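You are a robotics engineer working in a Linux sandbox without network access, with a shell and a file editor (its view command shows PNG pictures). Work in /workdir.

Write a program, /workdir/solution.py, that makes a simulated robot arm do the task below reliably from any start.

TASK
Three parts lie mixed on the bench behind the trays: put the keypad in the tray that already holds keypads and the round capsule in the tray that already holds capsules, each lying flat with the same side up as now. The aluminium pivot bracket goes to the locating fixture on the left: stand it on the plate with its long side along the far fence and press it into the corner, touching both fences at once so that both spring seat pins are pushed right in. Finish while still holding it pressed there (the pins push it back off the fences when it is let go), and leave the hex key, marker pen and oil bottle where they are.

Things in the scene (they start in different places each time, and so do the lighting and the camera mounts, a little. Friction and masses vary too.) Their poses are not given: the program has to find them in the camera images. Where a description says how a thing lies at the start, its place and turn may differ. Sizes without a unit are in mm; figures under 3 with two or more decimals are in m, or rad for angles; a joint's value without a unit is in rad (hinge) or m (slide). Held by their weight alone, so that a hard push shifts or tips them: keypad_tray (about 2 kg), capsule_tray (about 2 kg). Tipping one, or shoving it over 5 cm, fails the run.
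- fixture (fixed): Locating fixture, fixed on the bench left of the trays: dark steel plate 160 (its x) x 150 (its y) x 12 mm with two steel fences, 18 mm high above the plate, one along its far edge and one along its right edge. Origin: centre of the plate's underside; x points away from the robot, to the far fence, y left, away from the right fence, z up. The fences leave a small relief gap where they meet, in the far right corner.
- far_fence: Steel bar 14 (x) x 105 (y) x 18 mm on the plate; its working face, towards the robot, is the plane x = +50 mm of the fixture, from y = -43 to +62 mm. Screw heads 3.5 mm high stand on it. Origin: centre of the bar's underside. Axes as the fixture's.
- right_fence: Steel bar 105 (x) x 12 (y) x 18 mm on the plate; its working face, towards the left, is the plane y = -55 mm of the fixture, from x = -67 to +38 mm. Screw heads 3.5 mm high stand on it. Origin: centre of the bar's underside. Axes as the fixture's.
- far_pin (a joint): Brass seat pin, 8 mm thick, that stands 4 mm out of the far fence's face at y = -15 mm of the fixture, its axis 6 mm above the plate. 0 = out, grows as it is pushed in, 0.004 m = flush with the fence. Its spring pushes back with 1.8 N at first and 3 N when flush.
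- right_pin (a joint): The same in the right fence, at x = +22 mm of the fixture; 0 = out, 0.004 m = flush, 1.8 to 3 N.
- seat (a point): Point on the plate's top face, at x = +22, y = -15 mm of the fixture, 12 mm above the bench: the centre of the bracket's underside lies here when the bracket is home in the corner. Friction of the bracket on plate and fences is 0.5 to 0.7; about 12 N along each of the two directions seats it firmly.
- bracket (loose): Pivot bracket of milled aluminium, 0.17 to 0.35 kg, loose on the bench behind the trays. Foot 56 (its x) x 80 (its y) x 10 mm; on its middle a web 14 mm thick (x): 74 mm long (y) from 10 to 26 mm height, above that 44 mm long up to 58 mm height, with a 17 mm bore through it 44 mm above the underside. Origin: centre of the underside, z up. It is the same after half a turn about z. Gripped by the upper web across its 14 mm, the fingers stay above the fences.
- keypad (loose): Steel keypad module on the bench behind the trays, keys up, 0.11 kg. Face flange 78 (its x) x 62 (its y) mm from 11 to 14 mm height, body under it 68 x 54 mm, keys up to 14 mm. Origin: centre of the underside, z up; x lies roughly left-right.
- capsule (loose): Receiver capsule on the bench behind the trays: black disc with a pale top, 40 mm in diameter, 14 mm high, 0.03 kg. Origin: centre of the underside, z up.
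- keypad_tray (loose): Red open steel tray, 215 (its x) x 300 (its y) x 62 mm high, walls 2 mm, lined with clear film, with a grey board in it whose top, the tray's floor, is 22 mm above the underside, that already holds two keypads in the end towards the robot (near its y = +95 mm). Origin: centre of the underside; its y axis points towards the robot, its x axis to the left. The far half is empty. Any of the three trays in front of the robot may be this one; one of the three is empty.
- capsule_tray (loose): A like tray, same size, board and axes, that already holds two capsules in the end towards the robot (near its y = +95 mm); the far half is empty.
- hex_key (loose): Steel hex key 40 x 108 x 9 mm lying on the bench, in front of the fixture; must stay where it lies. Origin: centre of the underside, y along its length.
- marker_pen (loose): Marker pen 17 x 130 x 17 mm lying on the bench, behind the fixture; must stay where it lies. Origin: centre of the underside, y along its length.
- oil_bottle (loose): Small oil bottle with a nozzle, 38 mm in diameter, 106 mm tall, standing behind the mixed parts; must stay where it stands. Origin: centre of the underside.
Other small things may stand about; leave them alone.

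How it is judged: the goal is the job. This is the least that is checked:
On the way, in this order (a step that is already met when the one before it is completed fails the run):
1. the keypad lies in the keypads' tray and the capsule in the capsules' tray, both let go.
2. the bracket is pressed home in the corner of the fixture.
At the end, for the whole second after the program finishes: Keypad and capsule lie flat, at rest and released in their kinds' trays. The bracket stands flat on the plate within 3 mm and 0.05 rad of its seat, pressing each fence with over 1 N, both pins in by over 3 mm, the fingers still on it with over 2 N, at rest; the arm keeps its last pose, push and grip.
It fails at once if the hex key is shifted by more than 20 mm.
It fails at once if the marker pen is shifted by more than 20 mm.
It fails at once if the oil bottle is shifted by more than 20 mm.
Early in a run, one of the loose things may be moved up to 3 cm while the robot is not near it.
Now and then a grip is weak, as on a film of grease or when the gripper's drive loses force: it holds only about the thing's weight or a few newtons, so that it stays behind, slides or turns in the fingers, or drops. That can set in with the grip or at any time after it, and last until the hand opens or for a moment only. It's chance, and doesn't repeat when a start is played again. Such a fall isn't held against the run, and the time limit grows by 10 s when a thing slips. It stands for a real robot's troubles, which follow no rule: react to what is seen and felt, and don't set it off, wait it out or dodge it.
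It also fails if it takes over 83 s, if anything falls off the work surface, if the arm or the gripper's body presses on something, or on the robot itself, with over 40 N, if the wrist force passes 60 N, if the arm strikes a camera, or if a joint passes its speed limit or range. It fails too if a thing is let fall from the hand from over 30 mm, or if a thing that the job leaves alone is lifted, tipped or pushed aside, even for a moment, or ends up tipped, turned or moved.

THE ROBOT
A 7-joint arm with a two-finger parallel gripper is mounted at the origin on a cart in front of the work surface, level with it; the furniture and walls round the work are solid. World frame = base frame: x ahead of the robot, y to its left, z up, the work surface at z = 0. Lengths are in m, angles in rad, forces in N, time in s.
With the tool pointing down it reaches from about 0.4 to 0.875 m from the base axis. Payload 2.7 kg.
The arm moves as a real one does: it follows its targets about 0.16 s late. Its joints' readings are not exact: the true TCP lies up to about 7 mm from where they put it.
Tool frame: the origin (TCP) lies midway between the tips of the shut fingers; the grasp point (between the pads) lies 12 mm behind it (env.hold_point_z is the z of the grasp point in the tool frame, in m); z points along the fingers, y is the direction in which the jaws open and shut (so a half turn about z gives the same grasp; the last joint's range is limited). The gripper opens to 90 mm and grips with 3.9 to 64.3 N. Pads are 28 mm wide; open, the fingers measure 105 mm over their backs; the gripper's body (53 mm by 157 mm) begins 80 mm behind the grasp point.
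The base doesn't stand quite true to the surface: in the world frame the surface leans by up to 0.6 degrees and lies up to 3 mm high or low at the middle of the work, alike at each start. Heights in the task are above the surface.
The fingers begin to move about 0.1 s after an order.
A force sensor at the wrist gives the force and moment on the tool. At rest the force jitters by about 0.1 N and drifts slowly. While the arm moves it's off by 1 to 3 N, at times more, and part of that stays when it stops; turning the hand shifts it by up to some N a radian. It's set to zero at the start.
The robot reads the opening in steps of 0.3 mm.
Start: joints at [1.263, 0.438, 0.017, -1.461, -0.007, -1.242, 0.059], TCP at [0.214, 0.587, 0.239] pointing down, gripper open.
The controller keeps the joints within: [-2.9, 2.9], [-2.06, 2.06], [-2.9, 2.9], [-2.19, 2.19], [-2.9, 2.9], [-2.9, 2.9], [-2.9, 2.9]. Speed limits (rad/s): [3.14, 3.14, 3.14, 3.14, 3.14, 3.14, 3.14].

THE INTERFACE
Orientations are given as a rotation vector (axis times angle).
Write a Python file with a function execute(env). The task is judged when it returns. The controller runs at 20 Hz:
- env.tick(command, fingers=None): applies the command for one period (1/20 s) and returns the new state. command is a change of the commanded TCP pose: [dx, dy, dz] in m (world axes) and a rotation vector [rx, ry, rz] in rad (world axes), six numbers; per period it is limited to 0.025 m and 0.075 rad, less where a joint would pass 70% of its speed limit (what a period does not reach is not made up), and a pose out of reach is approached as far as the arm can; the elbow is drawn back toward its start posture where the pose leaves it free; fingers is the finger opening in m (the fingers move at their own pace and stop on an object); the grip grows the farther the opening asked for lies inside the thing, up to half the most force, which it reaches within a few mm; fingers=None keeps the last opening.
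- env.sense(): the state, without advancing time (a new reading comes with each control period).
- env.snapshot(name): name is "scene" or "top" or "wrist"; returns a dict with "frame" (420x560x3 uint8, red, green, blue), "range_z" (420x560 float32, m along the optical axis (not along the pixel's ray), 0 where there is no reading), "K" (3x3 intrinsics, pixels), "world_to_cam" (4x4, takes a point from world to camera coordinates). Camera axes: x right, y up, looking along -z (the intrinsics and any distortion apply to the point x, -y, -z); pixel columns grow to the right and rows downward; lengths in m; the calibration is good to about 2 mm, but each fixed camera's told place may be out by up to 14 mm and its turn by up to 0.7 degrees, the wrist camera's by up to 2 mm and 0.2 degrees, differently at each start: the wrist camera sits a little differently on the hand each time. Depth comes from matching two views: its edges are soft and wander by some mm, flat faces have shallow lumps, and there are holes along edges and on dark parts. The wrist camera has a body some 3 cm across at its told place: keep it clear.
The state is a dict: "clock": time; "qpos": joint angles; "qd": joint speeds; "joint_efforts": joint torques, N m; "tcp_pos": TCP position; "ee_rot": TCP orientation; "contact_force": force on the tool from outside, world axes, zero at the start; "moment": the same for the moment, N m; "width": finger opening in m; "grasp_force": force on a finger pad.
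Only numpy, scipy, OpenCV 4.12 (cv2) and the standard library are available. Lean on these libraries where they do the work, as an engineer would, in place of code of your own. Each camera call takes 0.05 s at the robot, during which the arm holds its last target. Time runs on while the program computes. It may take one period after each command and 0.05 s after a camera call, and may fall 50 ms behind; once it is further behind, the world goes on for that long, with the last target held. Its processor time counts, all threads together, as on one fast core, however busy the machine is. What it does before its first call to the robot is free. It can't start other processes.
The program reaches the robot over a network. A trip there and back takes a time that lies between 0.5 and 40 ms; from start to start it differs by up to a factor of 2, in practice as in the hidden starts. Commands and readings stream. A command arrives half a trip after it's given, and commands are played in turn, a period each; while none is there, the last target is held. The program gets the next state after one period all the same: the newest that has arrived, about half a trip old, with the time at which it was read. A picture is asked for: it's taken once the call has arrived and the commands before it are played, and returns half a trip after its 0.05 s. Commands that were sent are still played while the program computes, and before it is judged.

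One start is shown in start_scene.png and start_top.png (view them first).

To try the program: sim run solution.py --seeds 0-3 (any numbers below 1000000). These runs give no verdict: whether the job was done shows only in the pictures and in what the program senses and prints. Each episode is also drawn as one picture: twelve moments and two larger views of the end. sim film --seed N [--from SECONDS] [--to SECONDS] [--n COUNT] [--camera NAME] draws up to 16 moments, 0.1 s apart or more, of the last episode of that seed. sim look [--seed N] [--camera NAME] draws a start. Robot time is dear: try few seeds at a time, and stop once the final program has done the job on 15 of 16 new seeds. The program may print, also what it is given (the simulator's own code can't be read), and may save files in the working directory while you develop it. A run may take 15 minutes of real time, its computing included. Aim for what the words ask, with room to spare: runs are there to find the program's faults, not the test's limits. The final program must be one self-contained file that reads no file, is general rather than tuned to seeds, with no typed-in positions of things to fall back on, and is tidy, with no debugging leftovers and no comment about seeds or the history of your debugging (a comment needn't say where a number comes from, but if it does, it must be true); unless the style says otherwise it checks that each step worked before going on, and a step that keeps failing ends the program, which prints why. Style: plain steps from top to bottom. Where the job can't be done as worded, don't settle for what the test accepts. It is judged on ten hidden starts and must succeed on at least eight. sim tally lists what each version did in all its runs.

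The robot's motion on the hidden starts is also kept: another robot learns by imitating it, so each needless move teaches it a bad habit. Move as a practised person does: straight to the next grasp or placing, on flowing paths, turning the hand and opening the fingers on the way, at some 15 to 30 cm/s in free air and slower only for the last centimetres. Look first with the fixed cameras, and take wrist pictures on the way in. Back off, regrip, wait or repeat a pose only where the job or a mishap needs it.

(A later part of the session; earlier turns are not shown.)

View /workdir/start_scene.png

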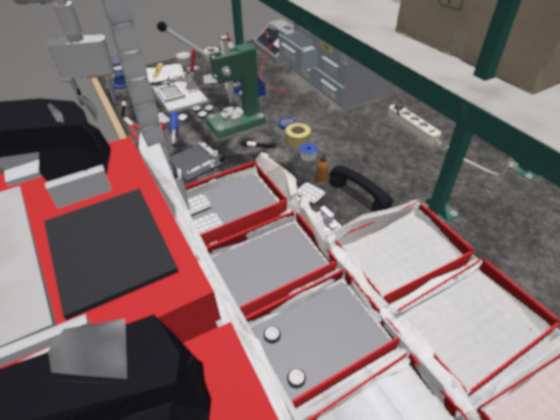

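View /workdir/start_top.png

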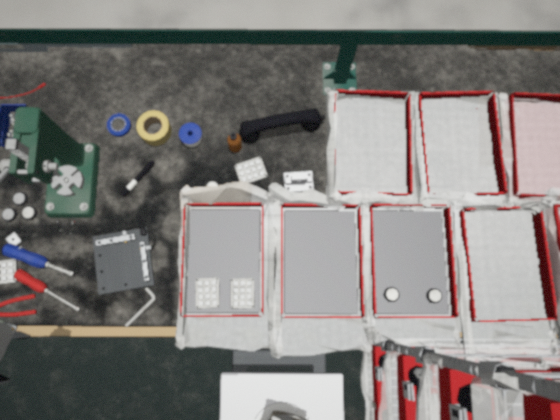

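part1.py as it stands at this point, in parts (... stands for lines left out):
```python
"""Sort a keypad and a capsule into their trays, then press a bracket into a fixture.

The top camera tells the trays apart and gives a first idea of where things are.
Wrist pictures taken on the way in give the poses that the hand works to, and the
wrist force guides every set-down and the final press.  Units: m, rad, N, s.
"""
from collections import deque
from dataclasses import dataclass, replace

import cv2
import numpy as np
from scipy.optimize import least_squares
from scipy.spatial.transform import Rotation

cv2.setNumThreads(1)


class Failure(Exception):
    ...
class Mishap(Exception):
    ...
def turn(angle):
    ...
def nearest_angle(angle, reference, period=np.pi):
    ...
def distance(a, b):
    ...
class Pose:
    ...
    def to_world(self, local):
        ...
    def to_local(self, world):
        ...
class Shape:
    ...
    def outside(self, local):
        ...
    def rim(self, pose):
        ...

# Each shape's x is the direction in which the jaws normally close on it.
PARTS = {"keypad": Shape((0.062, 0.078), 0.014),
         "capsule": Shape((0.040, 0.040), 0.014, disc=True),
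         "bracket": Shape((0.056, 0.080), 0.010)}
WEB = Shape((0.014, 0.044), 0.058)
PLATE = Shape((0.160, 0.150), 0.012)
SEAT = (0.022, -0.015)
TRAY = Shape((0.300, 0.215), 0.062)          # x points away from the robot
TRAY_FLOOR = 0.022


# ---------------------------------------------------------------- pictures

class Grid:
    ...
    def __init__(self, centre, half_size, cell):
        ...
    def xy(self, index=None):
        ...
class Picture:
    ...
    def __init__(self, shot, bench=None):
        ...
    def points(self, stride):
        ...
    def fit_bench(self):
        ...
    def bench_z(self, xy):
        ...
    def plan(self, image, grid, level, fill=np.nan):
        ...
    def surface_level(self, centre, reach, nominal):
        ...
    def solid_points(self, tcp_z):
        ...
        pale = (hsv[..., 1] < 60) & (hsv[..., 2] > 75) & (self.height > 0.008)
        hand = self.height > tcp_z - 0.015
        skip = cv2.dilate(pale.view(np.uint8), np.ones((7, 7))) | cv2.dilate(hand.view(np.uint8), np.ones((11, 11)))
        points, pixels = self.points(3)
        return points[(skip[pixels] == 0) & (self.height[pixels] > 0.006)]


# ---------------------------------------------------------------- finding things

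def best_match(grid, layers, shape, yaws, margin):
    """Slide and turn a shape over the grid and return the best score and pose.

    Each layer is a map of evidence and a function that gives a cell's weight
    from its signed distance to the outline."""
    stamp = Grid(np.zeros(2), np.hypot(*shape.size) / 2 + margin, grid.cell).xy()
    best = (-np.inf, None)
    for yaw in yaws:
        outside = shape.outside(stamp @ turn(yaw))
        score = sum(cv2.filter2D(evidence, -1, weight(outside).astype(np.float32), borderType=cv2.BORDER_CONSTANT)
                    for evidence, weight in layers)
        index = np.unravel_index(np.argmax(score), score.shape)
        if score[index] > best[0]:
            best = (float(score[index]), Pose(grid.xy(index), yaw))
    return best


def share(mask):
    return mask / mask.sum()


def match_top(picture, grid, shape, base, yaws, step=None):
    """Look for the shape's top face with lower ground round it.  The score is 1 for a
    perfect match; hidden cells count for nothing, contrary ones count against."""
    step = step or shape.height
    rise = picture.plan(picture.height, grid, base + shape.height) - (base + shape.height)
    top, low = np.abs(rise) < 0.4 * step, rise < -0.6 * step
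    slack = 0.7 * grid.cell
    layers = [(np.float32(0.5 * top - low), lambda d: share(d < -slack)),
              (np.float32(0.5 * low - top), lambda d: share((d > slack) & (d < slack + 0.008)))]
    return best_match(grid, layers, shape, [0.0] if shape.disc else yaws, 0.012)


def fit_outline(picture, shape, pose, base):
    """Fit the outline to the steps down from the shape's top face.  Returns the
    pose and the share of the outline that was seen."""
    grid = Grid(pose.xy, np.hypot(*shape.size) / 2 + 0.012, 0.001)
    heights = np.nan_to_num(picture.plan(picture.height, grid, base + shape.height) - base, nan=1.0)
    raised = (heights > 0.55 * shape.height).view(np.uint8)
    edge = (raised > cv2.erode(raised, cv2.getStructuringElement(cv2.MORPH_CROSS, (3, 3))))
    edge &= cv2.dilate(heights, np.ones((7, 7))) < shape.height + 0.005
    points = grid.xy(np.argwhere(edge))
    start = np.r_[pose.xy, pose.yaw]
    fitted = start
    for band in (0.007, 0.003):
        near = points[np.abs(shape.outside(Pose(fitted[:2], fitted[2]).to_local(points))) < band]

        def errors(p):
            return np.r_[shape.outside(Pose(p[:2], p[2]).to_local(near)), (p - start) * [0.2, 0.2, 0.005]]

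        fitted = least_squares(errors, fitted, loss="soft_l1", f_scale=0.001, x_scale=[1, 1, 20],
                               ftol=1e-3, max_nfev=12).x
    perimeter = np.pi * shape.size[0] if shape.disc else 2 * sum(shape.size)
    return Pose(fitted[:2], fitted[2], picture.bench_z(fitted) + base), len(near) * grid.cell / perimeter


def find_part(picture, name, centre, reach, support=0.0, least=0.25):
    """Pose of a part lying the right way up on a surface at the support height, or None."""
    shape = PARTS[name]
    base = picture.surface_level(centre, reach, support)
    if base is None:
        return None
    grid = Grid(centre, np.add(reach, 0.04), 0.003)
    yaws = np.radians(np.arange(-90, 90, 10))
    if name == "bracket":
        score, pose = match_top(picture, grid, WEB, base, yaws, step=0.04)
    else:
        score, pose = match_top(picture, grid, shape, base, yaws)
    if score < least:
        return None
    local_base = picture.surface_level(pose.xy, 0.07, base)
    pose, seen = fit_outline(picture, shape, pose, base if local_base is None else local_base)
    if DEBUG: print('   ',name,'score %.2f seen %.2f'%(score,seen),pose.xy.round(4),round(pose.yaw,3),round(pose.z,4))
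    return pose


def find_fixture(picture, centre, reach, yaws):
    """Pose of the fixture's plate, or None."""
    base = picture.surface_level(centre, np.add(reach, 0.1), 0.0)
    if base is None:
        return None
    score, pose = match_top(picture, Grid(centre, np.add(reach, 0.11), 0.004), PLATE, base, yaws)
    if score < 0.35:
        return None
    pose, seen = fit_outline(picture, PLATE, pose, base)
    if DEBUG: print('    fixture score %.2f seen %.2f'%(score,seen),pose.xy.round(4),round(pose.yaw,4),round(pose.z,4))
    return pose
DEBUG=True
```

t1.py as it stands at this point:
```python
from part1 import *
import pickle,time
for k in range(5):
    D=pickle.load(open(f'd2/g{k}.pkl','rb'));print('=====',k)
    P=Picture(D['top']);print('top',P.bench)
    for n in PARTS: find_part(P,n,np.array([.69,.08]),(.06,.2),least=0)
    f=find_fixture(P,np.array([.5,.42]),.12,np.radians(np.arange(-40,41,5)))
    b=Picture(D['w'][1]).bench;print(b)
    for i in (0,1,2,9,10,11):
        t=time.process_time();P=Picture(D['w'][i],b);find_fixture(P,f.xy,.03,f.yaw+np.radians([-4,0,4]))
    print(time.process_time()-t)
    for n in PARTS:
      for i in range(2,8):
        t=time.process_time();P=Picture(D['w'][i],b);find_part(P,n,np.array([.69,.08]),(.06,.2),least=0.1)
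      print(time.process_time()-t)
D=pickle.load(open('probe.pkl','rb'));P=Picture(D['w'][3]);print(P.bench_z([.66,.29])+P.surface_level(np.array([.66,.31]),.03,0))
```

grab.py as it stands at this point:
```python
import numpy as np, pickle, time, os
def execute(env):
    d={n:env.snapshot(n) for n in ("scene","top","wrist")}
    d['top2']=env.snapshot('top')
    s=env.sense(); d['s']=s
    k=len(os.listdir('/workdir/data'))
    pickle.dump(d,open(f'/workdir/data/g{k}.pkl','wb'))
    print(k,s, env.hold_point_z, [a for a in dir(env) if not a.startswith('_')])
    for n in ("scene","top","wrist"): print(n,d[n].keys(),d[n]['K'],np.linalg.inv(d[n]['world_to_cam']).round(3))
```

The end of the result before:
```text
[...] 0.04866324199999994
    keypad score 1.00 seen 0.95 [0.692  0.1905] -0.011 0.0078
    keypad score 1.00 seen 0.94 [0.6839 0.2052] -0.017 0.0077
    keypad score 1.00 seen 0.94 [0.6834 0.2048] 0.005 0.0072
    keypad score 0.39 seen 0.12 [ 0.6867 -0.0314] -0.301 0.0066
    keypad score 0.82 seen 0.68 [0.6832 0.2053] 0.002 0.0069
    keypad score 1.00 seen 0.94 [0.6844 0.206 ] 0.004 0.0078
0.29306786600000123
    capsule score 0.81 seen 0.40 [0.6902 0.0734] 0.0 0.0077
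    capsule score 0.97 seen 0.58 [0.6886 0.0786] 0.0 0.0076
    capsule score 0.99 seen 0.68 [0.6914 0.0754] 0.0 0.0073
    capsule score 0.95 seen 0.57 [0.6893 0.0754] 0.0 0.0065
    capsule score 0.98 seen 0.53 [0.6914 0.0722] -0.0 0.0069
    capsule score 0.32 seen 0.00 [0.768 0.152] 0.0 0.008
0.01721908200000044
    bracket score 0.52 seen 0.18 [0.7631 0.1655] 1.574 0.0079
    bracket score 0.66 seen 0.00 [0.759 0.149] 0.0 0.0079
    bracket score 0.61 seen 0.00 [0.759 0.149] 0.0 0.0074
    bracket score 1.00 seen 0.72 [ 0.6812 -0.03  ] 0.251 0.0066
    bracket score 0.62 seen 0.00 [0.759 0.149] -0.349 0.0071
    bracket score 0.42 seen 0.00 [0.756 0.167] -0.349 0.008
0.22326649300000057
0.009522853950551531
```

```bash
cd /workdir; python3 - <<'E'
s=open('part1.py').read()
i=s.index('# ---------------------------------------------------------------- finding things')
s=s[:i].replace('from dataclasses import dataclass, replace\n','from dataclasses import dataclass, replace\nfrom functools import lru_cache\n').replace('from scipy.optimize','from scipy.ndimage import map_coordinates\nfrom scipy.optimize')
s=s.replace('''SEAT = (0.022''','''FENCES = (((0.057, 0.0095), (0.014, 0.105)), ((-0.0145, -0.061), (0.105, 0.012)))   # centre, size
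FENCE_TOP = 0.030
SEAT = (0.022''')
s+='''# ---------------------------------------------------------------- finding things

ANY_YAW = tuple(np.radians(np.arange(-90, 90, 10)))


@lru_cache(maxsize=256)
def stencil(shape, yaw, cell, inner, outer):
    """Weights that average over the cells lying between two distances from the outline."""
    cells = Grid(np.zeros(2), np.hypot(*shape.size) / 2 + 0.014, cell).xy()
    outside = shape.outside(cells @ turn(yaw))
    band = (outside > inner) & (outside < outer)
    return np.float32(band / band.sum())


def match(picture, centre, reach, cell, yaws, clues):
    """Slide and turn a model over the bench.  Each clue is a shape, a band of distances
    from its outline, the height it lies at, and an image of the evidence for it.
    Returns the grid of places, and the best score and yaw at each."""
    places = Grid(centre, reach, cell)
    scores = np.zeros((len(yaws), *places.shape), np.float32)
    for shape, band, level, evidence in clues:
        stencils = [stencil(shape, yaw, cell, *band) for yaw in yaws]
        grid = Grid(centre, (np.array(places.shape) + len(stencils[0]) - 2) / 2 * cell, cell)
        plan = picture.plan(evidence, grid, level, fill=0)
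        for score, weights in zip(scores, stencils):
            score += cv2.matchTemplate(plan, weights, cv2.TM_CCORR)
    return places, scores.max(axis=0), np.array(yaws)[scores.argmax(axis=0)]


def best_pose(places, scores, yaws):
    index = np.unravel_index(np.argmax(scores), scores.shape)
    return float(scores[index]), Pose(places.xy(index), float(yaws[index]))


def top_face_clues(picture, shape, base, step, slack):
    """Clues for a top face with ground a step lower round it.  A perfect match scores 1;
    what is hidden counts for nothing, what contradicts the model counts against it."""
    level = base + shape.height
    rise = picture.height - np.float32(level)
    top, low = np.float32(np.abs(rise) < 0.35 * step), np.float32(rise < -0.65 * step)
    return [(shape, (-1.0, -slack), level, 0.5 * top - 2 * low),
            (shape, (slack, slack + 0.008), level, 0.5 * low - 2 * top)]


def fit_outline(picture, shape, pose, base):
    """Fit the outline to the steps in depth round the shape's top face."""
    grid = Grid(pose.xy, np.hypot(*shape.size) / 2 + 0.012, 0.001)
    heights = np.nan_to_num(picture.plan(picture.height, grid, base + shape.height) - base, nan=1.0)
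    raised = (heights > 0.55 * shape.height).view(np.uint8)
    edge = raised > cv2.erode(raised, cv2.getStructuringElement(cv2.MORPH_CROSS, (3, 3)))
    edge &= cv2.dilate(heights, np.ones((7, 7))) < shape.height + 0.005
    points = grid.xy(np.argwhere(edge))
    pose = replace(pose, z=picture.bench_z(pose.xy) + base)
    for band in (0.007, 0.003):
        near = points[np.abs(shape.outside(pose.to_local(points))) < band]
        pose = fit_pose(pose, lambda p: shape.outside(p.to_local(near)), 0.001)
    return pose


def fit_pose(start, errors, tolerance):
    """Robust least squares over place and yaw, staying put where the errors say nothing."""
    def moved(change):
        return Pose(start.xy + change[:2], start.yaw + change[2], start.z)

    fit = least_squares(lambda change: np.r_[errors(moved(change)), change * [0.2, 0.2, 0.005]], np.zeros(3),
                        loss="cauchy", f_scale=tolerance, x_scale=[0.005, 0.005, 0.1], ftol=1e-3, max_nfev=15)
    return moved(fit.x)


def find_part(picture, name, centre, reach, least, support=0.0):
    """Pose of a part lying the right way up on a surface at the support height, or None."""
    shape = PARTS[name]
    base = picture.surface_level(centre, np.add(reach, 0.03), support)
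    if base is None:
        return None
    clues = top_face_clues(picture, shape, base, shape.height, 0.003 if shape.disc else 0.004)
    if name == "bracket":
        clues += top_face_clues(picture, WEB, base, 0.04, 0.003)
    score, pose = best_pose(*match(picture, centre, reach, 0.003, (0.0,) if shape.disc else ANY_YAW, clues))
    if DEBUG: print('   ',name,'score %.2f'%(score*2/len(clues)),pose.xy.round(3),end='')
    if score < least * len(clues) / 2:
        if DEBUG: print()
        return None
    local_base = picture.surface_level(pose.xy, 0.07, base)
    pose = fit_outline(picture, shape, pose, base if local_base is None else local_base)
    if DEBUG: print('   ',pose.xy.round(4),round(pose.yaw,3),round(pose.z,4))
    return pose


def find_fixture(picture, centre, reach, yaws):
    """Pose of the fixture from the outline of its plate, or None."""
    base = picture.surface_level(centre, np.add(reach, 0.1), 0.0)
    if base is None:
        return None
    clues = top_face_clues(picture, PLATE, base, PLATE.height, 0.005)
    score, pose = best_pose(*match(picture, centre, reach, 0.004, yaws, clues))
    if DEBUG: print('    fixture score %.2f'%score)
    return fit_outline(picture, PLATE, pose, base) if score > 0.3 else None


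def sharpen_fixture(picture, pose):
    """Refine the fixture's pose on the edges of plate and fences in the colour
    picture, which are much truer than edges in depth."""
    base = pose.z - picture.bench_z(pose.xy)
    grey = np.log(np.float32(cv2.cvtColor(picture.colour, cv2.COLOR_RGB2GRAY)) + 20)
    grey[picture.height > base + FENCE_TOP + 0.012] = np.nan
    grid = Grid(pose.xy, 0.125, 0.001)
    across = np.arange(-0.0035, 0.0036, 0.00025)
    found, normals, offsets = [], [], []
    for centre, size, level, sign in [((0, 0), PLATE.size, PLATE.height, 0)] + [(*f, FENCE_TOP, 1) for f in FENCES]:
        plan = picture.plan(grey, grid, base + level)
        for normal in np.array([[1, 0], [-1, 0], [0, 1], [0, -1]]):
            length = np.abs(normal[::-1]) @ size
            if length < 0.05:
                continue
            along = np.arange(0.004 - length / 2, length / 2 - 0.004, 0.002)
            line = centre + normal * size / 2 + along[:, None] * normal[::-1]
            cells = (pose.to_world(line[:, None] + across[:, None] * normal) - grid.corner) / grid.cell
            profiles = map_coordinates(plan, np.moveaxis(cells, -1, 0), order=1)
            fall = np.nan_to_num(profiles[:, :-6] - profiles[:, 6:])
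            fall = fall if sign else np.abs(fall)      # the fences' tops are paler than what is round them
            clear = (fall.max(axis=1) > 0.12) & np.isfinite(profiles).all(axis=1)
            found.append(pose.to_world(line + across[3:-3][fall.argmax(axis=1), None] * normal)[clear])
            normals.append(np.tile(normal, (clear.sum(), 1)))
            offsets.append(line[clear] @ normal)
    found, normals, offsets = map(np.concatenate, (found, normals, offsets))
    err=lambda p: (p.to_local(found) * normals).sum(axis=1) - offsets
    pose=fit_pose(pose, err, 0.0005)
    if DEBUG: print('    sharp',len(found),(abs(err(pose))<.0007).sum(),pose.xy.round(4),round(pose.yaw,4))
    return pose


def tray_clues(picture):
    """Clues for a red rim with a raised floor, and nothing red, inside it."""
    red = np.clip((np.float32(picture.colour[..., 0]) - picture.colour[..., 1] - 10) / 50, 0, 1)
    red *= picture.height > 0.035
    floor = np.float32(np.abs(picture.height - TRAY_FLOOR) < 0.007)
    return [(TRAY, (-0.005, 0.004), TRAY.height, red),
            (TRAY, (-1.0, -0.02), TRAY_FLOOR, 0.5 * floor - 3 * red)]


def find_trays(picture):
    """The three trays in front of the robot, from left to right."""
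    places, scores, yaws = match(picture, np.array([0.45, 0.0]), (0.12, 0.5), 0.005,
                                 tuple(np.radians(np.arange(-10, 11, 2))), tray_clues(picture))
    trays = []
    for _ in range(3):
        score, pose = best_pose(places, scores, yaws)
        if DEBUG: print('    tray %.2f'%score,pose.xy.round(3),round(pose.yaw,2))
        if score < 0.3:
            raise Failure("the top camera does not show three trays")
        trays.append(replace(pose, z=picture.bench_z(pose.xy)))
        scores[np.abs(places.xy()[..., 1] - pose.xy[1]) < 0.9 * TRAY.size[1]] = -1
    if DEBUG: print('    next %.2f'%scores.max())
    return sorted(trays, key=lambda tray: -tray.xy[1])


def refind_tray(picture, tray):
    """The tray's pose by this picture, or its last known pose if too little of it is in view."""
    score, pose = best_pose(*match(picture, tray.xy, 0.05, 0.004, (tray.yaw,), tray_clues(picture)))
    if DEBUG: print('    retray %.2f'%score,pose.xy.round(3),((pose.xy-tray.xy)*1e3).round())
    return replace(pose, z=picture.bench_z(pose.xy)) if score > 0.3 else tray


def stock_score(picture, tray, name):
    """How well two parts of this kind are seen in the tray's near end."""
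    shape = PARTS[name]
    base = picture.surface_level(tray.xy, 0.08, TRAY_FLOOR) or TRAY_FLOOR
    clues = top_face_clues(picture, shape, base, shape.height, 0.005)
    yaws = (0.0,) if shape.disc else tuple(tray.yaw + np.radians([80, 90, 100]))
    return np.mean([match(picture, tray.to_world([-0.095, side]), 0.025, 0.003, yaws, clues)[1].max()
                    for side in (-0.05, 0.05)])
DEBUG=True
'''
open('part1.py','w').write(s)
E
cat > t1.py <<'E'
from part1 import *
import pickle,time
for k in range(5):
    D=pickle.load(open(f'd2/g{k}.pkl','rb'));print('=====',k)
    P=Picture(D['top']);T=find_trays(P)
    for n in PARTS: find_part(P,n,np.array([.69,.08]),(.06,.2),least=0.3)
    f=find_fixture(P,np.array([.5,.42]),.12,np.radians(np.arange(-40,41,5)))
    b=Picture(D['w'][1]).bench
    for i in (0,1,2,9,10,11):
        t=time.process_time();P=Picture(D['w'][i],b);g=find_fixture(P,f.xy,.03,f.yaw+np.radians([-4,0,4]))
        if g: sharpen_fixture(P,g)
    print(time.process_time()-t)
    for i in range(2,9):
        P=Picture(D['w'][i],b);t=time.process_time();refind_tray(P,T[0]);refind_tray(P,T[1])
    print(time.process_time()-t)
    for n in PARTS:
      for i in range(2,8):
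        t=time.process_time();P=Picture(D['w'][i],b);find_part(P,n,np.array([.69,.08]),(.06,.2),least=0.3)
      print(time.process_time()-t)
E
OMP_NUM_THREADS=1 python3 t1.py; cat > t2.py <<'E'
from part1 import *
import part1,pickle,time
part1.DEBUG=False
ims=[]
for k in range(32):
    D=pickle.load(open(f'data/g{k}.pkl','rb'));t=time.process_time()
    P=Picture(D['top']);T=find_trays(P)
    S=np.array([[stock_score(P,t_,n) for t_ in T] for n in ('keypad','capsule')])
    f=find_fixture(P,np.array([.5,.42]),.12,np.radians(np.arange(-40,41,5)))
    F={n:find_part(P,n,np.array([.69,.08]),(.06,.2),least=0.45) for n in PARTS}
    print(k,S.round(2).tolist(),[t_.xy.round(2).tolist() for t_ in T],f and (f.xy.round(2),round(f.yaw,2)),[n for n in F if F[n]],round(time.process_time()-t,2))
    I=P.colour[...,::-1].copy()
    def draw(sh,p,c):
        q=np.c_[sh.rim(p),np.ones(len(sh.rim(p)))]@P.projection.T
        for u,v in (q[:,:2]/q[:,2:]).round().astype(int): cv2.circle(I,(u,v),0,c)
    for t_ in T: draw(TRAY,t_,(255,0,0))
    draw(TRAY,T[S[0].argmax()],(0,255,0));draw(TRAY,T[S[1].argmax()],(0,255,255))
    if f: draw(PLATE,f,(0,255,0))
    for n,c in zip(F,((0,255,0),(0,255,255),(255,0,255))):
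        if F[n]: draw(PARTS[n],F[n],c)
    ims.append(I[130:340,80:480])
cv2.imwrite('a.png',np.vstack([np.hstack(ims[i:i+4]) for i in range(0,32,4)]))
E
OMP_NUM_THREADS=1 python3 t2.py
```

View /workdir/a.png

```text
===== 0
    tray 0.72 [0.455 0.145] 0.0
    tray 0.53 [ 0.435 -0.095] 0.0
    tray 0.50 [ 0.42 -0.34] 0.0
    next 0.22
    keypad score 0.66 [ 0.681 -0.028]    [ 0.6805 -0.0272] -0.3 0.0041
    capsule score 0.25 [0.678 0.071]
    bracket score 0.58 [0.687 0.089]    [0.6894 0.0884] -0.438 0.0048
    fixture score 0.63
    fixture score 0.74
    sharp 306 201 [0.5316 0.3877] -0.1947
    fixture score 0.85
    sharp 404 350 [0.5322 0.3855] -0.2005
    fixture score 0.52
    sharp 302 259 [0.5324 0.3846] -0.1958
    fixture score 0.80
    sharp 397 293 [0.5323 0.3866] -0.1984
    fixture score 0.79
    sharp 289 202 [0.5324 0.3872] -0.2036
    fixture score 0.72
    sharp 252 190 [0.5322 0.3877] -0.202
0.04852827999999998
    retray 0.85 [0.463 0.145] [8. 0.]
    retray 0.02 [ 0.459 -0.047] [24. 48.]
    retray 0.82 [0.451 0.145] [-4.  0.]
    retray 0.16 [ 0.483 -0.063] [48. 32.]
    retray 0.78 [0.451 0.149] [-4.  4.]
    retray 0.15 [ 0.439 -0.099] [ 4. -4.]
    retray 0.40 [0.451 0.109] [ -4. -36.]
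    retray 0.45 [ 0.431 -0.103] [-4. -8.]
    retray 0.65 [0.451 0.149] [-4.  4.]
    retray 0.22 [ 0.427 -0.099] [-8. -4.]
    retray 0.50 [0.451 0.145] [-4.  0.]
    retray 0.00 [ 0.483 -0.047] [48. 48.]
    retray 0.95 [0.459 0.145] [4. 0.]
    retray 0.20 [ 0.435 -0.063] [ 0. 32.]
0.029515336000000225
    keypad score 0.28 [0.684 0.092]
    keypad score 0.38 [0.684 0.086]    [0.6765 0.0887] -0.158 0.0088
    keypad score 0.75 [ 0.687 -0.013]    [ 0.6858 -0.0179] -0.08 0.0083
    keypad score 0.97 [ 0.687 -0.019]    [ 0.6853 -0.0183] -0.048 0.0078
    keypad score 0.87 [ 0.687 -0.013]    [ 0.686  -0.0174] -0.073 0.0081
    keypad score 0.24 [0.687 0.095]
0.015308473000000156
    capsule score 0.75 [0.654 0.182]    [0.649  0.1806] -0.0 0.0087
    capsule score 0.85 [0.654 0.182]    [0.6532 0.1835] -0.0 0.0087
    capsule score 0.87 [0.654 0.179]    [0.6532 0.1765] -0.0 0.0084
    capsule score 0.21 [0.687 0.11 ]
    capsule score 0.88 [0.654 0.179]    [0.6551 0.1789] 0.0 0.0081
    capsule score 0.91 [0.654 0.182]    [0.6558 0.181 ] 0.0 0.009
0.012023646000000277
    bracket score 0.70 [0.684 0.092]    [0.682  0.0874] -0.162 0.0086
    bracket score 0.82 [0.684 0.089]    [0.6848 0.0865] -0.164 0.0088
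    bracket score 0.84 [0.684 0.086]    [0.6843 0.0862] -0.204 0.0084
    bracket score 0.86 [0.684 0.083]    [0.684  0.0857] -0.22 0.0078
    bracket score 0.86 [0.684 0.086]    [0.6839 0.0855] -0.208 0.0082
    bracket score 0.27 [0.687 0.098]
0.022289831999999787
===== 1
    tray 0.65 [0.405 0.17 ] -0.03
    tray 0.54 [ 0.43  -0.085] 0.0
    tray 0.49 [ 0.43 -0.32] 0.0
    next 0.20
    keypad score 0.84 [ 0.687 -0.019]    [ 0.6899 -0.0191] -0.019 -0.0023
    capsule score 0.17 [0.669 0.215]
    bracket score 0.44 [0.651 0.227]    [0.6537 0.2292] 0.229 0.0012
    fixture score 0.67
    fixture score 0.75
    sharp 343 230 [0.5093 0.3973] 0.1975
    fixture score 0.79
    sharp 385 295 [0.5104 0.3949] 0.1971
    fixture score 0.48
    sharp 237 206 [0.5112 0.3938] 0.196
    fixture score 0.75
    sharp 345 256 [0.5103 0.3961] 0.1977
    fixture score 0.84
    sharp 395 265 [0.5108 0.3971] 0.1952
    fixture score 0.74
    sharp 344 215 [0.5105 0.3977] 0.195
0.05267835999999981
    retray 0.69 [0.413 0.154] [  8. -16.]
    retray 0.04 [ 0.422 -0.049] [-8. 36.]
    retray 0.76 [0.417 0.162] [12. -8.]
    retray 0.14 [ 0.478 -0.053] [48. 32.]
    retray 0.73 [0.417 0.158] [ 12. -12.]
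    retray 0.11 [ 0.442 -0.109] [ 12. -24.]
    retray 0.28 [0.417 0.154] [ 12. -16.]
    retray 0.39 [ 0.442 -0.109] [ 12. -24.]
    retray 0.53 [0.417 0.158] [ 12. -12.]
    retray 0.16 [ 0.41  -0.105] [-20. -20.]
    retray 0.43 [0.417 0.154] [ 12. -16.]
    retray 0.00 [ 0.478 -0.037] [48. 48.]
    retray 0.91 [0.425 0.15 ] [ 20. -20.]
    retray 0.20 [ 0.398 -0.053] [-32.  32.]
0.03066923999999993
    keypad score 0.29 [0.657 0.209]
    keypad score 0.23 [0.663 0.206]
    keypad score 0.32 [ 0.687 -0.055]    [ 0.6888 -0.0595] -0.104 0.0092
    keypad score 1.00 [ 0.687 -0.061]    [ 0.6867 -0.06  ] -0.138 0.0086
    keypad score 0.51 [ 0.69  -0.055]    [ 0.689  -0.0596] -0.102 0.0089
    keypad score 0.28 [0.666 0.206]
0.016374845000000082
    capsule score 0.31 [0.648 0.08 ]    [0.6451 0.0787] 0.0 0.0096
    capsule score 0.59 [0.651 0.077]    [0.6452 0.0769] -0.0 0.0096
    capsule score 0.64 [0.651 0.077]    [0.6456 0.0785] -0.0 0.0092
    capsule score 0.84 [0.648 0.074]    [0.646 0.077] 0.0 0.0084
    capsule score 0.76 [0.651 0.077]    [0.6463 0.0776] -0.0 0.0088
    capsule score 0.25 [0.66 0.23]
0.006150120000000037
    bracket score 0.77 [0.663 0.209]    [0.6601 0.2071] 0.003 0.0099
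    bracket score 0.79 [0.663 0.206]    [0.6614 0.2062] -0.075 0.0097
    bracket score 0.80 [0.663 0.203]    [0.6635 0.2038] -0.007 0.0093
    bracket score 0.08 [0.69  0.185]
    bracket score 0.69 [0.663 0.2  ]    [0.6626 0.206 ] 0.007 0.009
    bracket score 0.83 [0.666 0.209]    [0.6633 0.2071] -0.052 0.0098
0.03577086600000001
===== 2
    tray 0.61 [0.41  0.135] 0.0
    tray 0.51 [ 0.44 -0.35] -0.03
    tray 0.50 [ 0.44  -0.105] -0.03
    next 0.20
    keypad score 0.66 [0.675 0.221]    [0.6691 0.216 ] -0.2 0.0135
    capsule score 0.64 [ 0.711 -0.094]    [ 0.7057 -0.0974] 0.0 0.0142
    bracket score 0.42 [0.663 0.023]    [0.662  0.0255] -0.014 0.0136
    fixture score 0.63
    fixture score 0.72
    sharp 290 165 [0.5248 0.3782] 0.1819
    fixture score 0.85
    sharp 327 253 [0.5257 0.3763] 0.1831
    fixture score 0.55
    sharp 272 242 [0.5264 0.3753] 0.184
    fixture score 0.83
    sharp 351 207 [0.5255 0.3772] 0.1819
    fixture score 0.82
    sharp 287 214 [0.5262 0.3785] 0.1827
    fixture score 0.69
    sharp 146 104 [0.5263 0.3779] 0.1873
0.045061386000000425
    retray 0.62 [0.414 0.147] [ 4. 12.]
    retray 0.04 [ 0.416 -0.057] [-24.  48.]
    retray 0.70 [0.414 0.155] [ 4. 20.]
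    retray 0.14 [ 0.476 -0.065] [36. 40.]
    retray 0.75 [0.414 0.151] [ 4. 16.]
    retray 0.15 [ 0.444 -0.101] [4. 4.]
    retray 0.35 [0.414 0.147] [ 4. 12.]
    retray 0.39 [ 0.484 -0.101] [44.  4.]
    retray 0.58 [0.414 0.151] [ 4. 16.]
    retray 0.19 [ 0.484 -0.101] [44.  4.]
    retray 0.47 [0.414 0.147] [ 4. 12.]
    retray 0.00 [ 0.404 -0.061] [-36.  44.]
    retray 0.88 [0.422 0.143] [12.  8.]
    retray 0.17 [ 0.456 -0.061] [16. 44.]
0.02775460999999968
    keypad score 0.88 [0.681 0.227]    [0.6784 0.2251] -0.094 0.01
    keypad score 0.82 [0.66  0.227]    [0.6584 0.2257] -0.119 0.0099
    keypad score 0.83 [0.66  0.227]    [0.6587 0.225 ] -0.122 0.0095
    keypad score 0.37 [0.669 0.029]    [0.6603 0.0343] -0.042 0.0088
    keypad score 0.55 [0.654 0.215]    [0.6495 0.2198] 1.466 0.0092
    keypad score 0.84 [0.66  0.227]    [0.6586 0.2262] -0.109 0.0101
0.02427522999999976
    capsule score 0.31 [0.75  0.122]    [0.75  0.122] 0.0 0.0101
    capsule score 0.30 [0.75  0.026]    [0.7536 0.0221] -0.0 0.01
    capsule score 0.29 [0.75  0.023]
    capsule score 0.98 [ 0.714 -0.085]    [ 0.716  -0.0849] -0.0 0.0089
    capsule score 0.30 [0.75  0.023]    [0.75  0.023] 0.0 0.0093
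    capsule score 0.14 [0.732 0.08 ]
0.005423074000000305
    bracket score 0.11 [0.666 0.05 ]
    bracket score 0.52 [0.672 0.038]    [0.6685 0.031 ] -0.102 0.0098
    bracket score 0.79 [0.669 0.032]    [0.668  0.0298] -0.091 0.0096
    bracket score 0.81 [0.669 0.032]    [0.6691 0.0296] -0.164 0.0088
    bracket score 0.80 [0.669 0.032]    [0.6691 0.0306] -0.134 0.0092
    bracket score 0.09 [0.693 0.074]
0.020886499999999586
===== 3
    tray 0.62 [0.42  0.185] 0.0
    tray 0.50 [ 0.45  -0.335] 0.0
    tray 0.39 [ 0.43 -0.06] 0.0
    next 0.15
    keypad score 0.32 [ 0.72  -0.031]    [ 0.7232 -0.0337] -0.152 0.0127
    capsule score 0.35 [ 0.714 -0.01 ]    [ 0.7146 -0.0125] 0.0 0.0134
    bracket score 0.73 [ 0.72  -0.031]    [ 0.7233 -0.0315] 0.033 0.0127
    fixture score 0.73
    fixture score 0.80
    sharp 437 247 [0.4639 0.4282] -0.1793
    fixture score 0.69
    sharp 368 299 [0.4653 0.4257] -0.1818
    fixture score 0.37
    sharp 207 66 [0.4693 0.4159] -0.3328
    fixture score 0.62
    sharp 344 302 [0.4648 0.4278] -0.1817
    fixture score 0.85
    sharp 463 266 [0.4647 0.4282] -0.1839
    fixture score 0.82
    sharp 442 250 [0.4647 0.4291] -0.1812
0.04898610399999992
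    retray 0.71 [0.416 0.185] [-4.  0.]
    retray 0.08 [ 0.406 -0.02 ] [-24.  40.]
    retray 0.73 [0.416 0.189] [-4.  4.]
    retray 0.11 [ 0.478 -0.064] [48. -4.]
    retray 0.69 [0.416 0.189] [-4.  4.]
    retray 0.27 [ 0.414 -0.072] [-16. -12.]
    retray 0.25 [0.416 0.185] [-4.  0.]
    retray 0.47 [ 0.43  -0.076] [  0. -16.]
    retray 0.44 [0.416 0.141] [ -4. -44.]
    retray 0.29 [ 0.43  -0.068] [ 0. -8.]
    retray 0.48 [0.416 0.185] [-4.  0.]
    retray 0.01 [ 0.478 -0.02 ] [48. 40.]
    retray 0.79 [0.424 0.189] [4. 4.]
    retray 0.18 [ 0.422 -0.072] [ -8. -12.]
0.030984532999999814
    keypad score 0.62 [0.648 0.239]    [0.6431 0.2369] -0.016 0.0095
    keypad score 0.69 [0.645 0.239]    [0.6436 0.2361] -0.041 0.0092
    keypad score 0.68 [0.645 0.236]    [0.6436 0.2354] -0.034 0.0089
    keypad score 0.45 [ 0.711 -0.037]    [ 0.7188 -0.0366] 0.154 0.0083
    keypad score 0.39 [0.648 0.233]    [0.6431 0.2365] -0.032 0.0086
    keypad score 0.72 [0.648 0.239]    [0.644  0.2365] -0.016 0.0093
0.02694403699999981
    capsule score 0.39 [0.741 0.161]    [0.7423 0.1591] 0.0 0.0098
    capsule score 0.48 [0.648 0.098]    [0.6427 0.0965] 0.0 0.0091
    capsule score 0.51 [0.648 0.095]    [0.6438 0.0954] -0.0 0.0087
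    capsule score 0.64 [0.648 0.092]    [0.6428 0.0936] -0.0 0.008
    capsule score 0.49 [0.648 0.095]    [0.6429 0.0965] 0.0 0.0084
    capsule score 0.43 [0.648 0.098]    [0.6441 0.0971] -0.0 0.009
0.014014183000000457
    bracket score 0.10 [0.75  0.131]
    bracket score 0.11 [0.63  0.236]
    bracket score 0.39 [ 0.711 -0.028]    [ 0.7106 -0.0346] 0.067 0.0089
    bracket score 0.86 [ 0.711 -0.034]    [ 0.7103 -0.0368] 0.18 0.0083
    bracket score 0.61 [ 0.711 -0.028]    [ 0.7108 -0.0356] 0.135 0.0086
    bracket score 0.13 [0.63  0.236]
0.027035356999999927
===== 4
    tray 0.68 [0.44 0.15] 0.0
    tray 0.59 [ 0.43  -0.335] 0.0
    tray 0.56 [ 0.435 -0.09 ] 0.0
    next 0.23
    keypad score 0.75 [0.678 0.191]    [0.6779 0.1927] -0.068 -0.0076
    capsule score 0.68 [0.675 0.077]    [0.6726 0.0782] 0.0 -0.0075
    bracket score 0.59 [ 0.663 -0.022]    [ 0.6639 -0.0238] 0.349 -0.0087
    fixture score 0.62
    fixture score 0.75
    sharp 368 242 [0.5262 0.4033] 0.2096
    fixture score 0.78
    sharp 369 304 [0.527  0.4012] 0.2066
    fixture score 0.46
    sharp 232 192 [0.5273 0.3999] 0.2063
    fixture score 0.73
    sharp 346 246 [0.5265 0.4024] 0.2192
    fixture score 0.83
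    sharp 370 219 [0.527  0.4032] 0.2056
    fixture score 0.73
    sharp 329 203 [0.5268 0.4031] 0.2091
0.04869329599999972
    retray 0.71 [0.464 0.146] [24. -4.]
    retray 0.02 [ 0.459 -0.042] [24. 48.]
    retray 0.66 [0.452 0.146] [12. -4.]
    retray 0.14 [ 0.479 -0.058] [44. 32.]
    retray 0.69 [0.452 0.146] [12. -4.]
    retray 0.19 [ 0.451 -0.098] [16. -8.]
    retray 0.40 [0.452 0.146] [12. -4.]
    retray 0.37 [ 0.451 -0.098] [16. -8.]
    retray 0.62 [0.452 0.15 ] [12.  0.]
    retray 0.24 [ 0.423 -0.098] [-12.  -8.]
    retray 0.41 [0.456 0.146] [16. -4.]
    retray 0.00 [ 0.387 -0.042] [-48.  48.]
    retray 0.84 [0.46  0.142] [20. -8.]
    retray 0.19 [ 0.423 -0.062] [-12.  28.]
0.027342749000000666
    keypad score 1.00 [0.693 0.191]    [0.6923 0.1907] -0.003 0.0078
    keypad score 1.00 [0.684 0.206]    [0.6842 0.2069] -0.005 0.0077
    keypad score 1.00 [0.684 0.203]    [0.6838 0.204 ] -0.028 0.0072
    keypad score 0.39 [ 0.681 -0.031]    [ 0.6806 -0.0403] -0.069 0.0066
    keypad score 0.88 [0.684 0.2  ]    [0.6838 0.2053] 0.012 0.0069
    keypad score 1.00 [0.684 0.206]    [0.6851 0.2055] 0.023 0.0078
0.02159297100000046
    capsule score 0.81 [0.69  0.077]    [0.6912 0.0739] -0.0 0.0077
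    capsule score 0.97 [0.69  0.077]    [0.6887 0.0788] -0.0 0.0076
    capsule score 1.00 [0.69  0.074]    [0.6928 0.0734] 0.0 0.0073
    capsule score 0.97 [0.69  0.074]    [0.6881 0.0758] -0.0 0.0065
    capsule score 0.99 [0.69  0.074]    [0.693  0.0734] 0.0 0.0069
    capsule score 0.16 [0.705 0.086]
0.006645742999999982
    bracket score 0.10 [0.69  0.056]
    bracket score 0.09 [ 0.684 -0.007]
    bracket score 0.28 [ 0.681 -0.022]
    bracket score 0.85 [ 0.681 -0.031]    [ 0.6806 -0.032 ] 0.18 0.0066
    bracket score 0.52 [ 0.681 -0.025]    [ 0.6812 -0.0308] 0.234 0.0068
    bracket score 0.09 [0.693 0.077]
0.028450920000000046
0 [[-1.159999966621399, 0.949999988079071, -0.6700000166893005], [-1.4900000095367432, -0.05000000074505806, 0.9200000166893005]] [[0.46, 0.15], [0.43, -0.09], [0.42, -0.34]] (array([0.54, 0.39]), np.float64(-0.2)) ['keypad', 'bracket'] 0.52
1 [[-1.340000033378601, 0.9599999785423279, -0.7699999809265137], [-1.5, -0.03999999910593033, 0.8500000238418579]] [[0.4, 0.17], [0.43, -0.08], [0.43, -0.32]] (array([0.5 , 0.41]), np.float64(0.24)) ['keypad', 'bracket'] 0.48
2 [[0.8500000238418579, -1.1699999570846558, -0.8399999737739563], [-0.029999999329447746, -1.5, 0.4399999976158142]] [[0.41, 0.14], [0.44, -0.1], [0.44, -0.35]] (array([0.52, 0.36]), np.float64(0.17)) ['keypad', 'capsule', 'bracket'] 0.46
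3 [[0.9700000286102295, -1.2599999904632568, -0.8299999833106995], [-0.03999999910593033, -1.5, 0.8799999952316284]] [[0.44, 0.15], [0.43, -0.09], [0.43, -0.34]] (array([0.52, 0.4 ]), np.float64(0.16)) ['keypad', 'capsule', 'bracket'] 0.44
4 [[0.6700000166893005, -0.8999999761581421, -1.090000033378601], [-0.05000000074505806, -0.3400000035762787, -1.5]] [[0.42, 0.19], [0.43, -0.12], [0.45, -0.34]] (array([0.47, 0.43]), np.float64(-0.21)) ['bracket'] 0.66
5 [[-0.7099999785423279, -1.2400000095367432, 0.11999999731779099], [0.949999988079071, -1.5, 0.38999998569488525]] [[0.46, 0.15], [0.44, -0.09], [0.44, -0.34]] (array([0.52, 0.41]), np.float64(-0.08)) ['keypad', 'capsule'] 0.65
6 [[-0.6899999976158142, -1.25, 0.6299999952316284], [0.8600000143051147, -1.5, 0.05000000074505806]] [[0.45, 0.14], [0.44, -0.1], [0.44, -0.34]] (array([0.52, 0.37]), np.float64(0.02)) ['keypad', 'capsule', 'bracket'] 0.67
7 [[-1.2799999713897705, -0.699999988079071, 0.800000011920929], [-1.5, 0.8799999952316284, 0.1599999964237213]] [[0.45, 0.15], [0.45, -0.09], [0.44, -0.34]] (array([0.52, 0.41]), np.float64(-0.11)) ['keypad', 'capsule', 'bracket'] 0.49
8 [[0.8799999952316284, -1.2699999809265137, -0.8299999833106995], [0.03999999910593033, -1.5, 0.7699999809265137]] [[0.43, 0.15], [0.44, -0.1], [0.43, -0.34]] (array([0.47, 0.4 ]), np.float64(-0.22)) ['keypad', 'capsule', 'bracket'] 0.55
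9 [[-1.1799999475479126, -0.7599999904632568, 0.4699999988079071], [-1.5, 0.9399999976158142, 0.36000001430511475]] [[0.45, 0.15], [0.44, -0.09], [0.42, -0.34]] (array([0.52, 0.43]), np.float64(-0.15)) ['keypad', 'capsule', 'bracket'] 0.47
10 [[-1.1799999475479126, -0.5899999737739563, 0.6200000047683716], [-1.5, 0.9599999785423279, -0.009999999776482582]] [[0.46, 0.16], [0.44, -0.08], [0.45, -0.33]] (array([0.54, 0.38]), np.float64(0.09)) ['keypad', 'capsule', 'bracket'] 0.42
11 [[0.75, -1.2300000190734863, -0.7900000214576721], [-0.05999999865889549, -1.5, 0.8199999928474426]] [[0.42, 0.15], [0.44, -0.1], [0.44, -0.34]] (array([0.51, 0.4 ]), np.float64(0.19)) ['keypad', 'capsule', 'bracket'] 0.42
12 [[0.6600000262260437, -0.800000011920929, -1.350000023841858], [-0.03999999910593033, 0.8899999856948853, -1.5]] [[0.45, 0.18], [0.45, -0.09], [0.44, -0.33]] (array([0.51, 0.42]), np.float64(-0.24)) ['keypad', 'bracket'] 0.42
13 [[-1.2100000381469727, -0.6100000143051147, 0.7699999809265137], [-1.5, 0.9900000095367432, 0.10000000149011612]] [[0.46, 0.16], [0.44, -0.08], [0.46, -0.34]] (array([0.55, 0.4 ]), np.float64(-0.08)) ['keypad', 'capsule', 'bracket'] 0.43
14 [[-1.2100000381469727, 0.8899999856948853, -0.6700000166893005], [-1.5, 0.03999999910593033, 0.9300000071525574]] [[0.44, 0.17], [0.44, -0.08], [0.42, -0.32]] (array([0.53, 0.39]), np.float64(0.19)) ['keypad', 'capsule'] 0.4
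15 [[0.8700000047683716, -1.25, -0.6899999976158142], [-0.05000000074505806, -1.5, 0.9200000166893005]] [[0.45, 0.15], [0.44, -0.09], [0.44, -0.34]] (array([0.52, 0.43]), np.float64(-0.17)) ['keypad', 'capsule', 'bracket'] 0.43
16 [[0.7099999785423279, -0.699999988079071, -1.1699999570846558], [0.05999999865889549, 0.8899999856948853, -1.5]] [[0.39, 0.21], [0.4, -0.09], [0.43, -0.33]] (array([0.45, 0.44]), np.float64(0.03)) ['capsule'] 0.42
17 [[-0.5199999809265137, -1.2200000286102295, 0.7599999904632568], [0.9399999976158142, -1.5, -0.05000000074505806]] [[0.44, 0.14], [0.44, -0.12], [0.43, -0.35]] (array([0.51, 0.4 ]), np.float64(0.07)) ['keypad', 'capsule', 'bracket'] 0.61
18 [[0.7400000095367432, -1.149999976158142, -0.7200000286102295], [-0.009999999776482582, -1.2899999618530273, 0.8100000023841858]] [[0.46, 0.16], [0.45, -0.12], [0.44, -0.33]] (array([0.51, 0.41]), np.float64(-0.16)) ['keypad', 'capsule', 'bracket'] 0.68
19 [[-1.1399999856948853, 0.8500000238418579, -0.6899999976158142], [-1.5, 0.03999999910593033, 0.949999988079071]] [[0.44, 0.14], [0.43, -0.11], [0.43, -0.35]] (array([0.52, 0.38]), np.float64(-0.02)) ['keypad', 'bracket'] 0.49
20 [[0.8600000143051147, -1.1399999856948853, -0.9599999785423279], [-0.10000000149011612, -1.159999966621399, 0.029999999329447746]] [[0.44, 0.22], [0.44, -0.09], [0.43, -0.3]] (array([0.48, 0.46]), np.float64(-0.19)) ['keypad', 'bracket'] 0.41
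21 [[-0.7200000286102295, -1.149999976158142, 0.12999999523162842], [0.9200000166893005, -1.2100000381469727, 0.46000000834465027]] [[0.46, 0.18], [0.46, -0.12], [0.45, -0.33]] (array([0.54, 0.41]), np.float64(-0.18)) ['keypad', 'capsule', 'bracket'] 0.41
22 [[-0.6700000166893005, -1.2599999904632568, -0.07999999821186066], [0.949999988079071, -1.5, 0.4300000071525574]] [[0.44, 0.14], [0.44, -0.1], [0.44, -0.34]] (array([0.49, 0.42]), np.float64(-0.21)) ['capsule'] 0.39
23 [[0.699999988079071, -0.7599999904632568, -1.2799999713897705], [0.03999999910593033, 0.8999999761581421, -1.5]] [[0.41, 0.19], [0.43, -0.1], [0.44, -0.35]] (array([0.46, 0.42]), np.float64(0.08)) ['keypad', 'bracket'] 0.41
24 [[-1.2799999713897705, -0.6800000071525574, 0.9700000286102295], [-1.4600000381469727, 0.9800000190734863, -0.03999999910593033]] [[0.44, 0.17], [0.42, -0.08], [0.44, -0.32]] (array([0.5 , 0.41]), np.float64(-0.09)) ['keypad'] 0.4
25 [[-0.6399999856948853, 0.8600000143051147, -1.2000000476837158], [0.9700000286102295, 0.07000000029802322, -1.5]] [[0.43, 0.15], [0.41, -0.1], [0.44, -0.34]] (array([0.49, 0.4 ]), np.float64(-0.12)) ['capsule', 'bracket'] 0.44
26 [[-1.2300000190734863, 0.8399999737739563, -0.75], [-1.5, -0.03999999910593033, 0.8799999952316284]] [[0.44, 0.16], [0.42, -0.09], [0.41, -0.32]] (array([0.47, 0.42]), np.float64(0.09)) ['keypad', 'capsule', 'bracket'] 0.4
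27 [[0.7099999785423279, -0.6499999761581421, -1.100000023841858], [-0.0, 0.8700000047683716, -1.5]] [[0.43, 0.18], [0.44, -0.1], [0.45, -0.34]] (array([0.48, 0.41]), np.float64(-0.07)) ['capsule', 'bracket'] 0.39
28 [[-1.2000000476837158, 0.8600000143051147, -0.7900000214576721], [-1.5, 0.029999999329447746, 0.800000011920929]] [[0.44, 0.16], [0.44, -0.08], [0.44, -0.32]] (array([0.51, 0.42]), np.float64(-0.12)) ['keypad', 'capsule', 'bracket'] 0.41
29 [[-0.5099999904632568, 0.9399999976158142, -1.0700000524520874], [0.8399999737739563, -0.03999999910593033, -1.5]] [[0.42, 0.17], [0.42, -0.09], [0.44, -0.34]] (array([0.53, 0.41]), np.float64(-0.0)) ['keypad', 'capsule', 'bracket'] 0.42
30 [[-0.5099999904632568, 0.7799999713897705, -1.090000033378601], [0.8399999737739563, 0.03999999910593033, -1.5]] [[0.4, 0.2], [0.4, -0.1], [0.43, -0.34]] (array([0.42, 0.44]), np.float64(-0.01)) ['capsule', 'bracket'] 0.41
31 [[-1.2100000381469727, -0.699999988079071, 0.5699999928474426], [-1.5, 0.9399999976158142, 0.30000001192092896]] [[0.46, 0.15], [0.42, -0.09], [0.46, -0.34]] (array([0.53, 0.38]), np.float64(-0.02)) ['keypad', 'capsule', 'bracket'] 0.41
```

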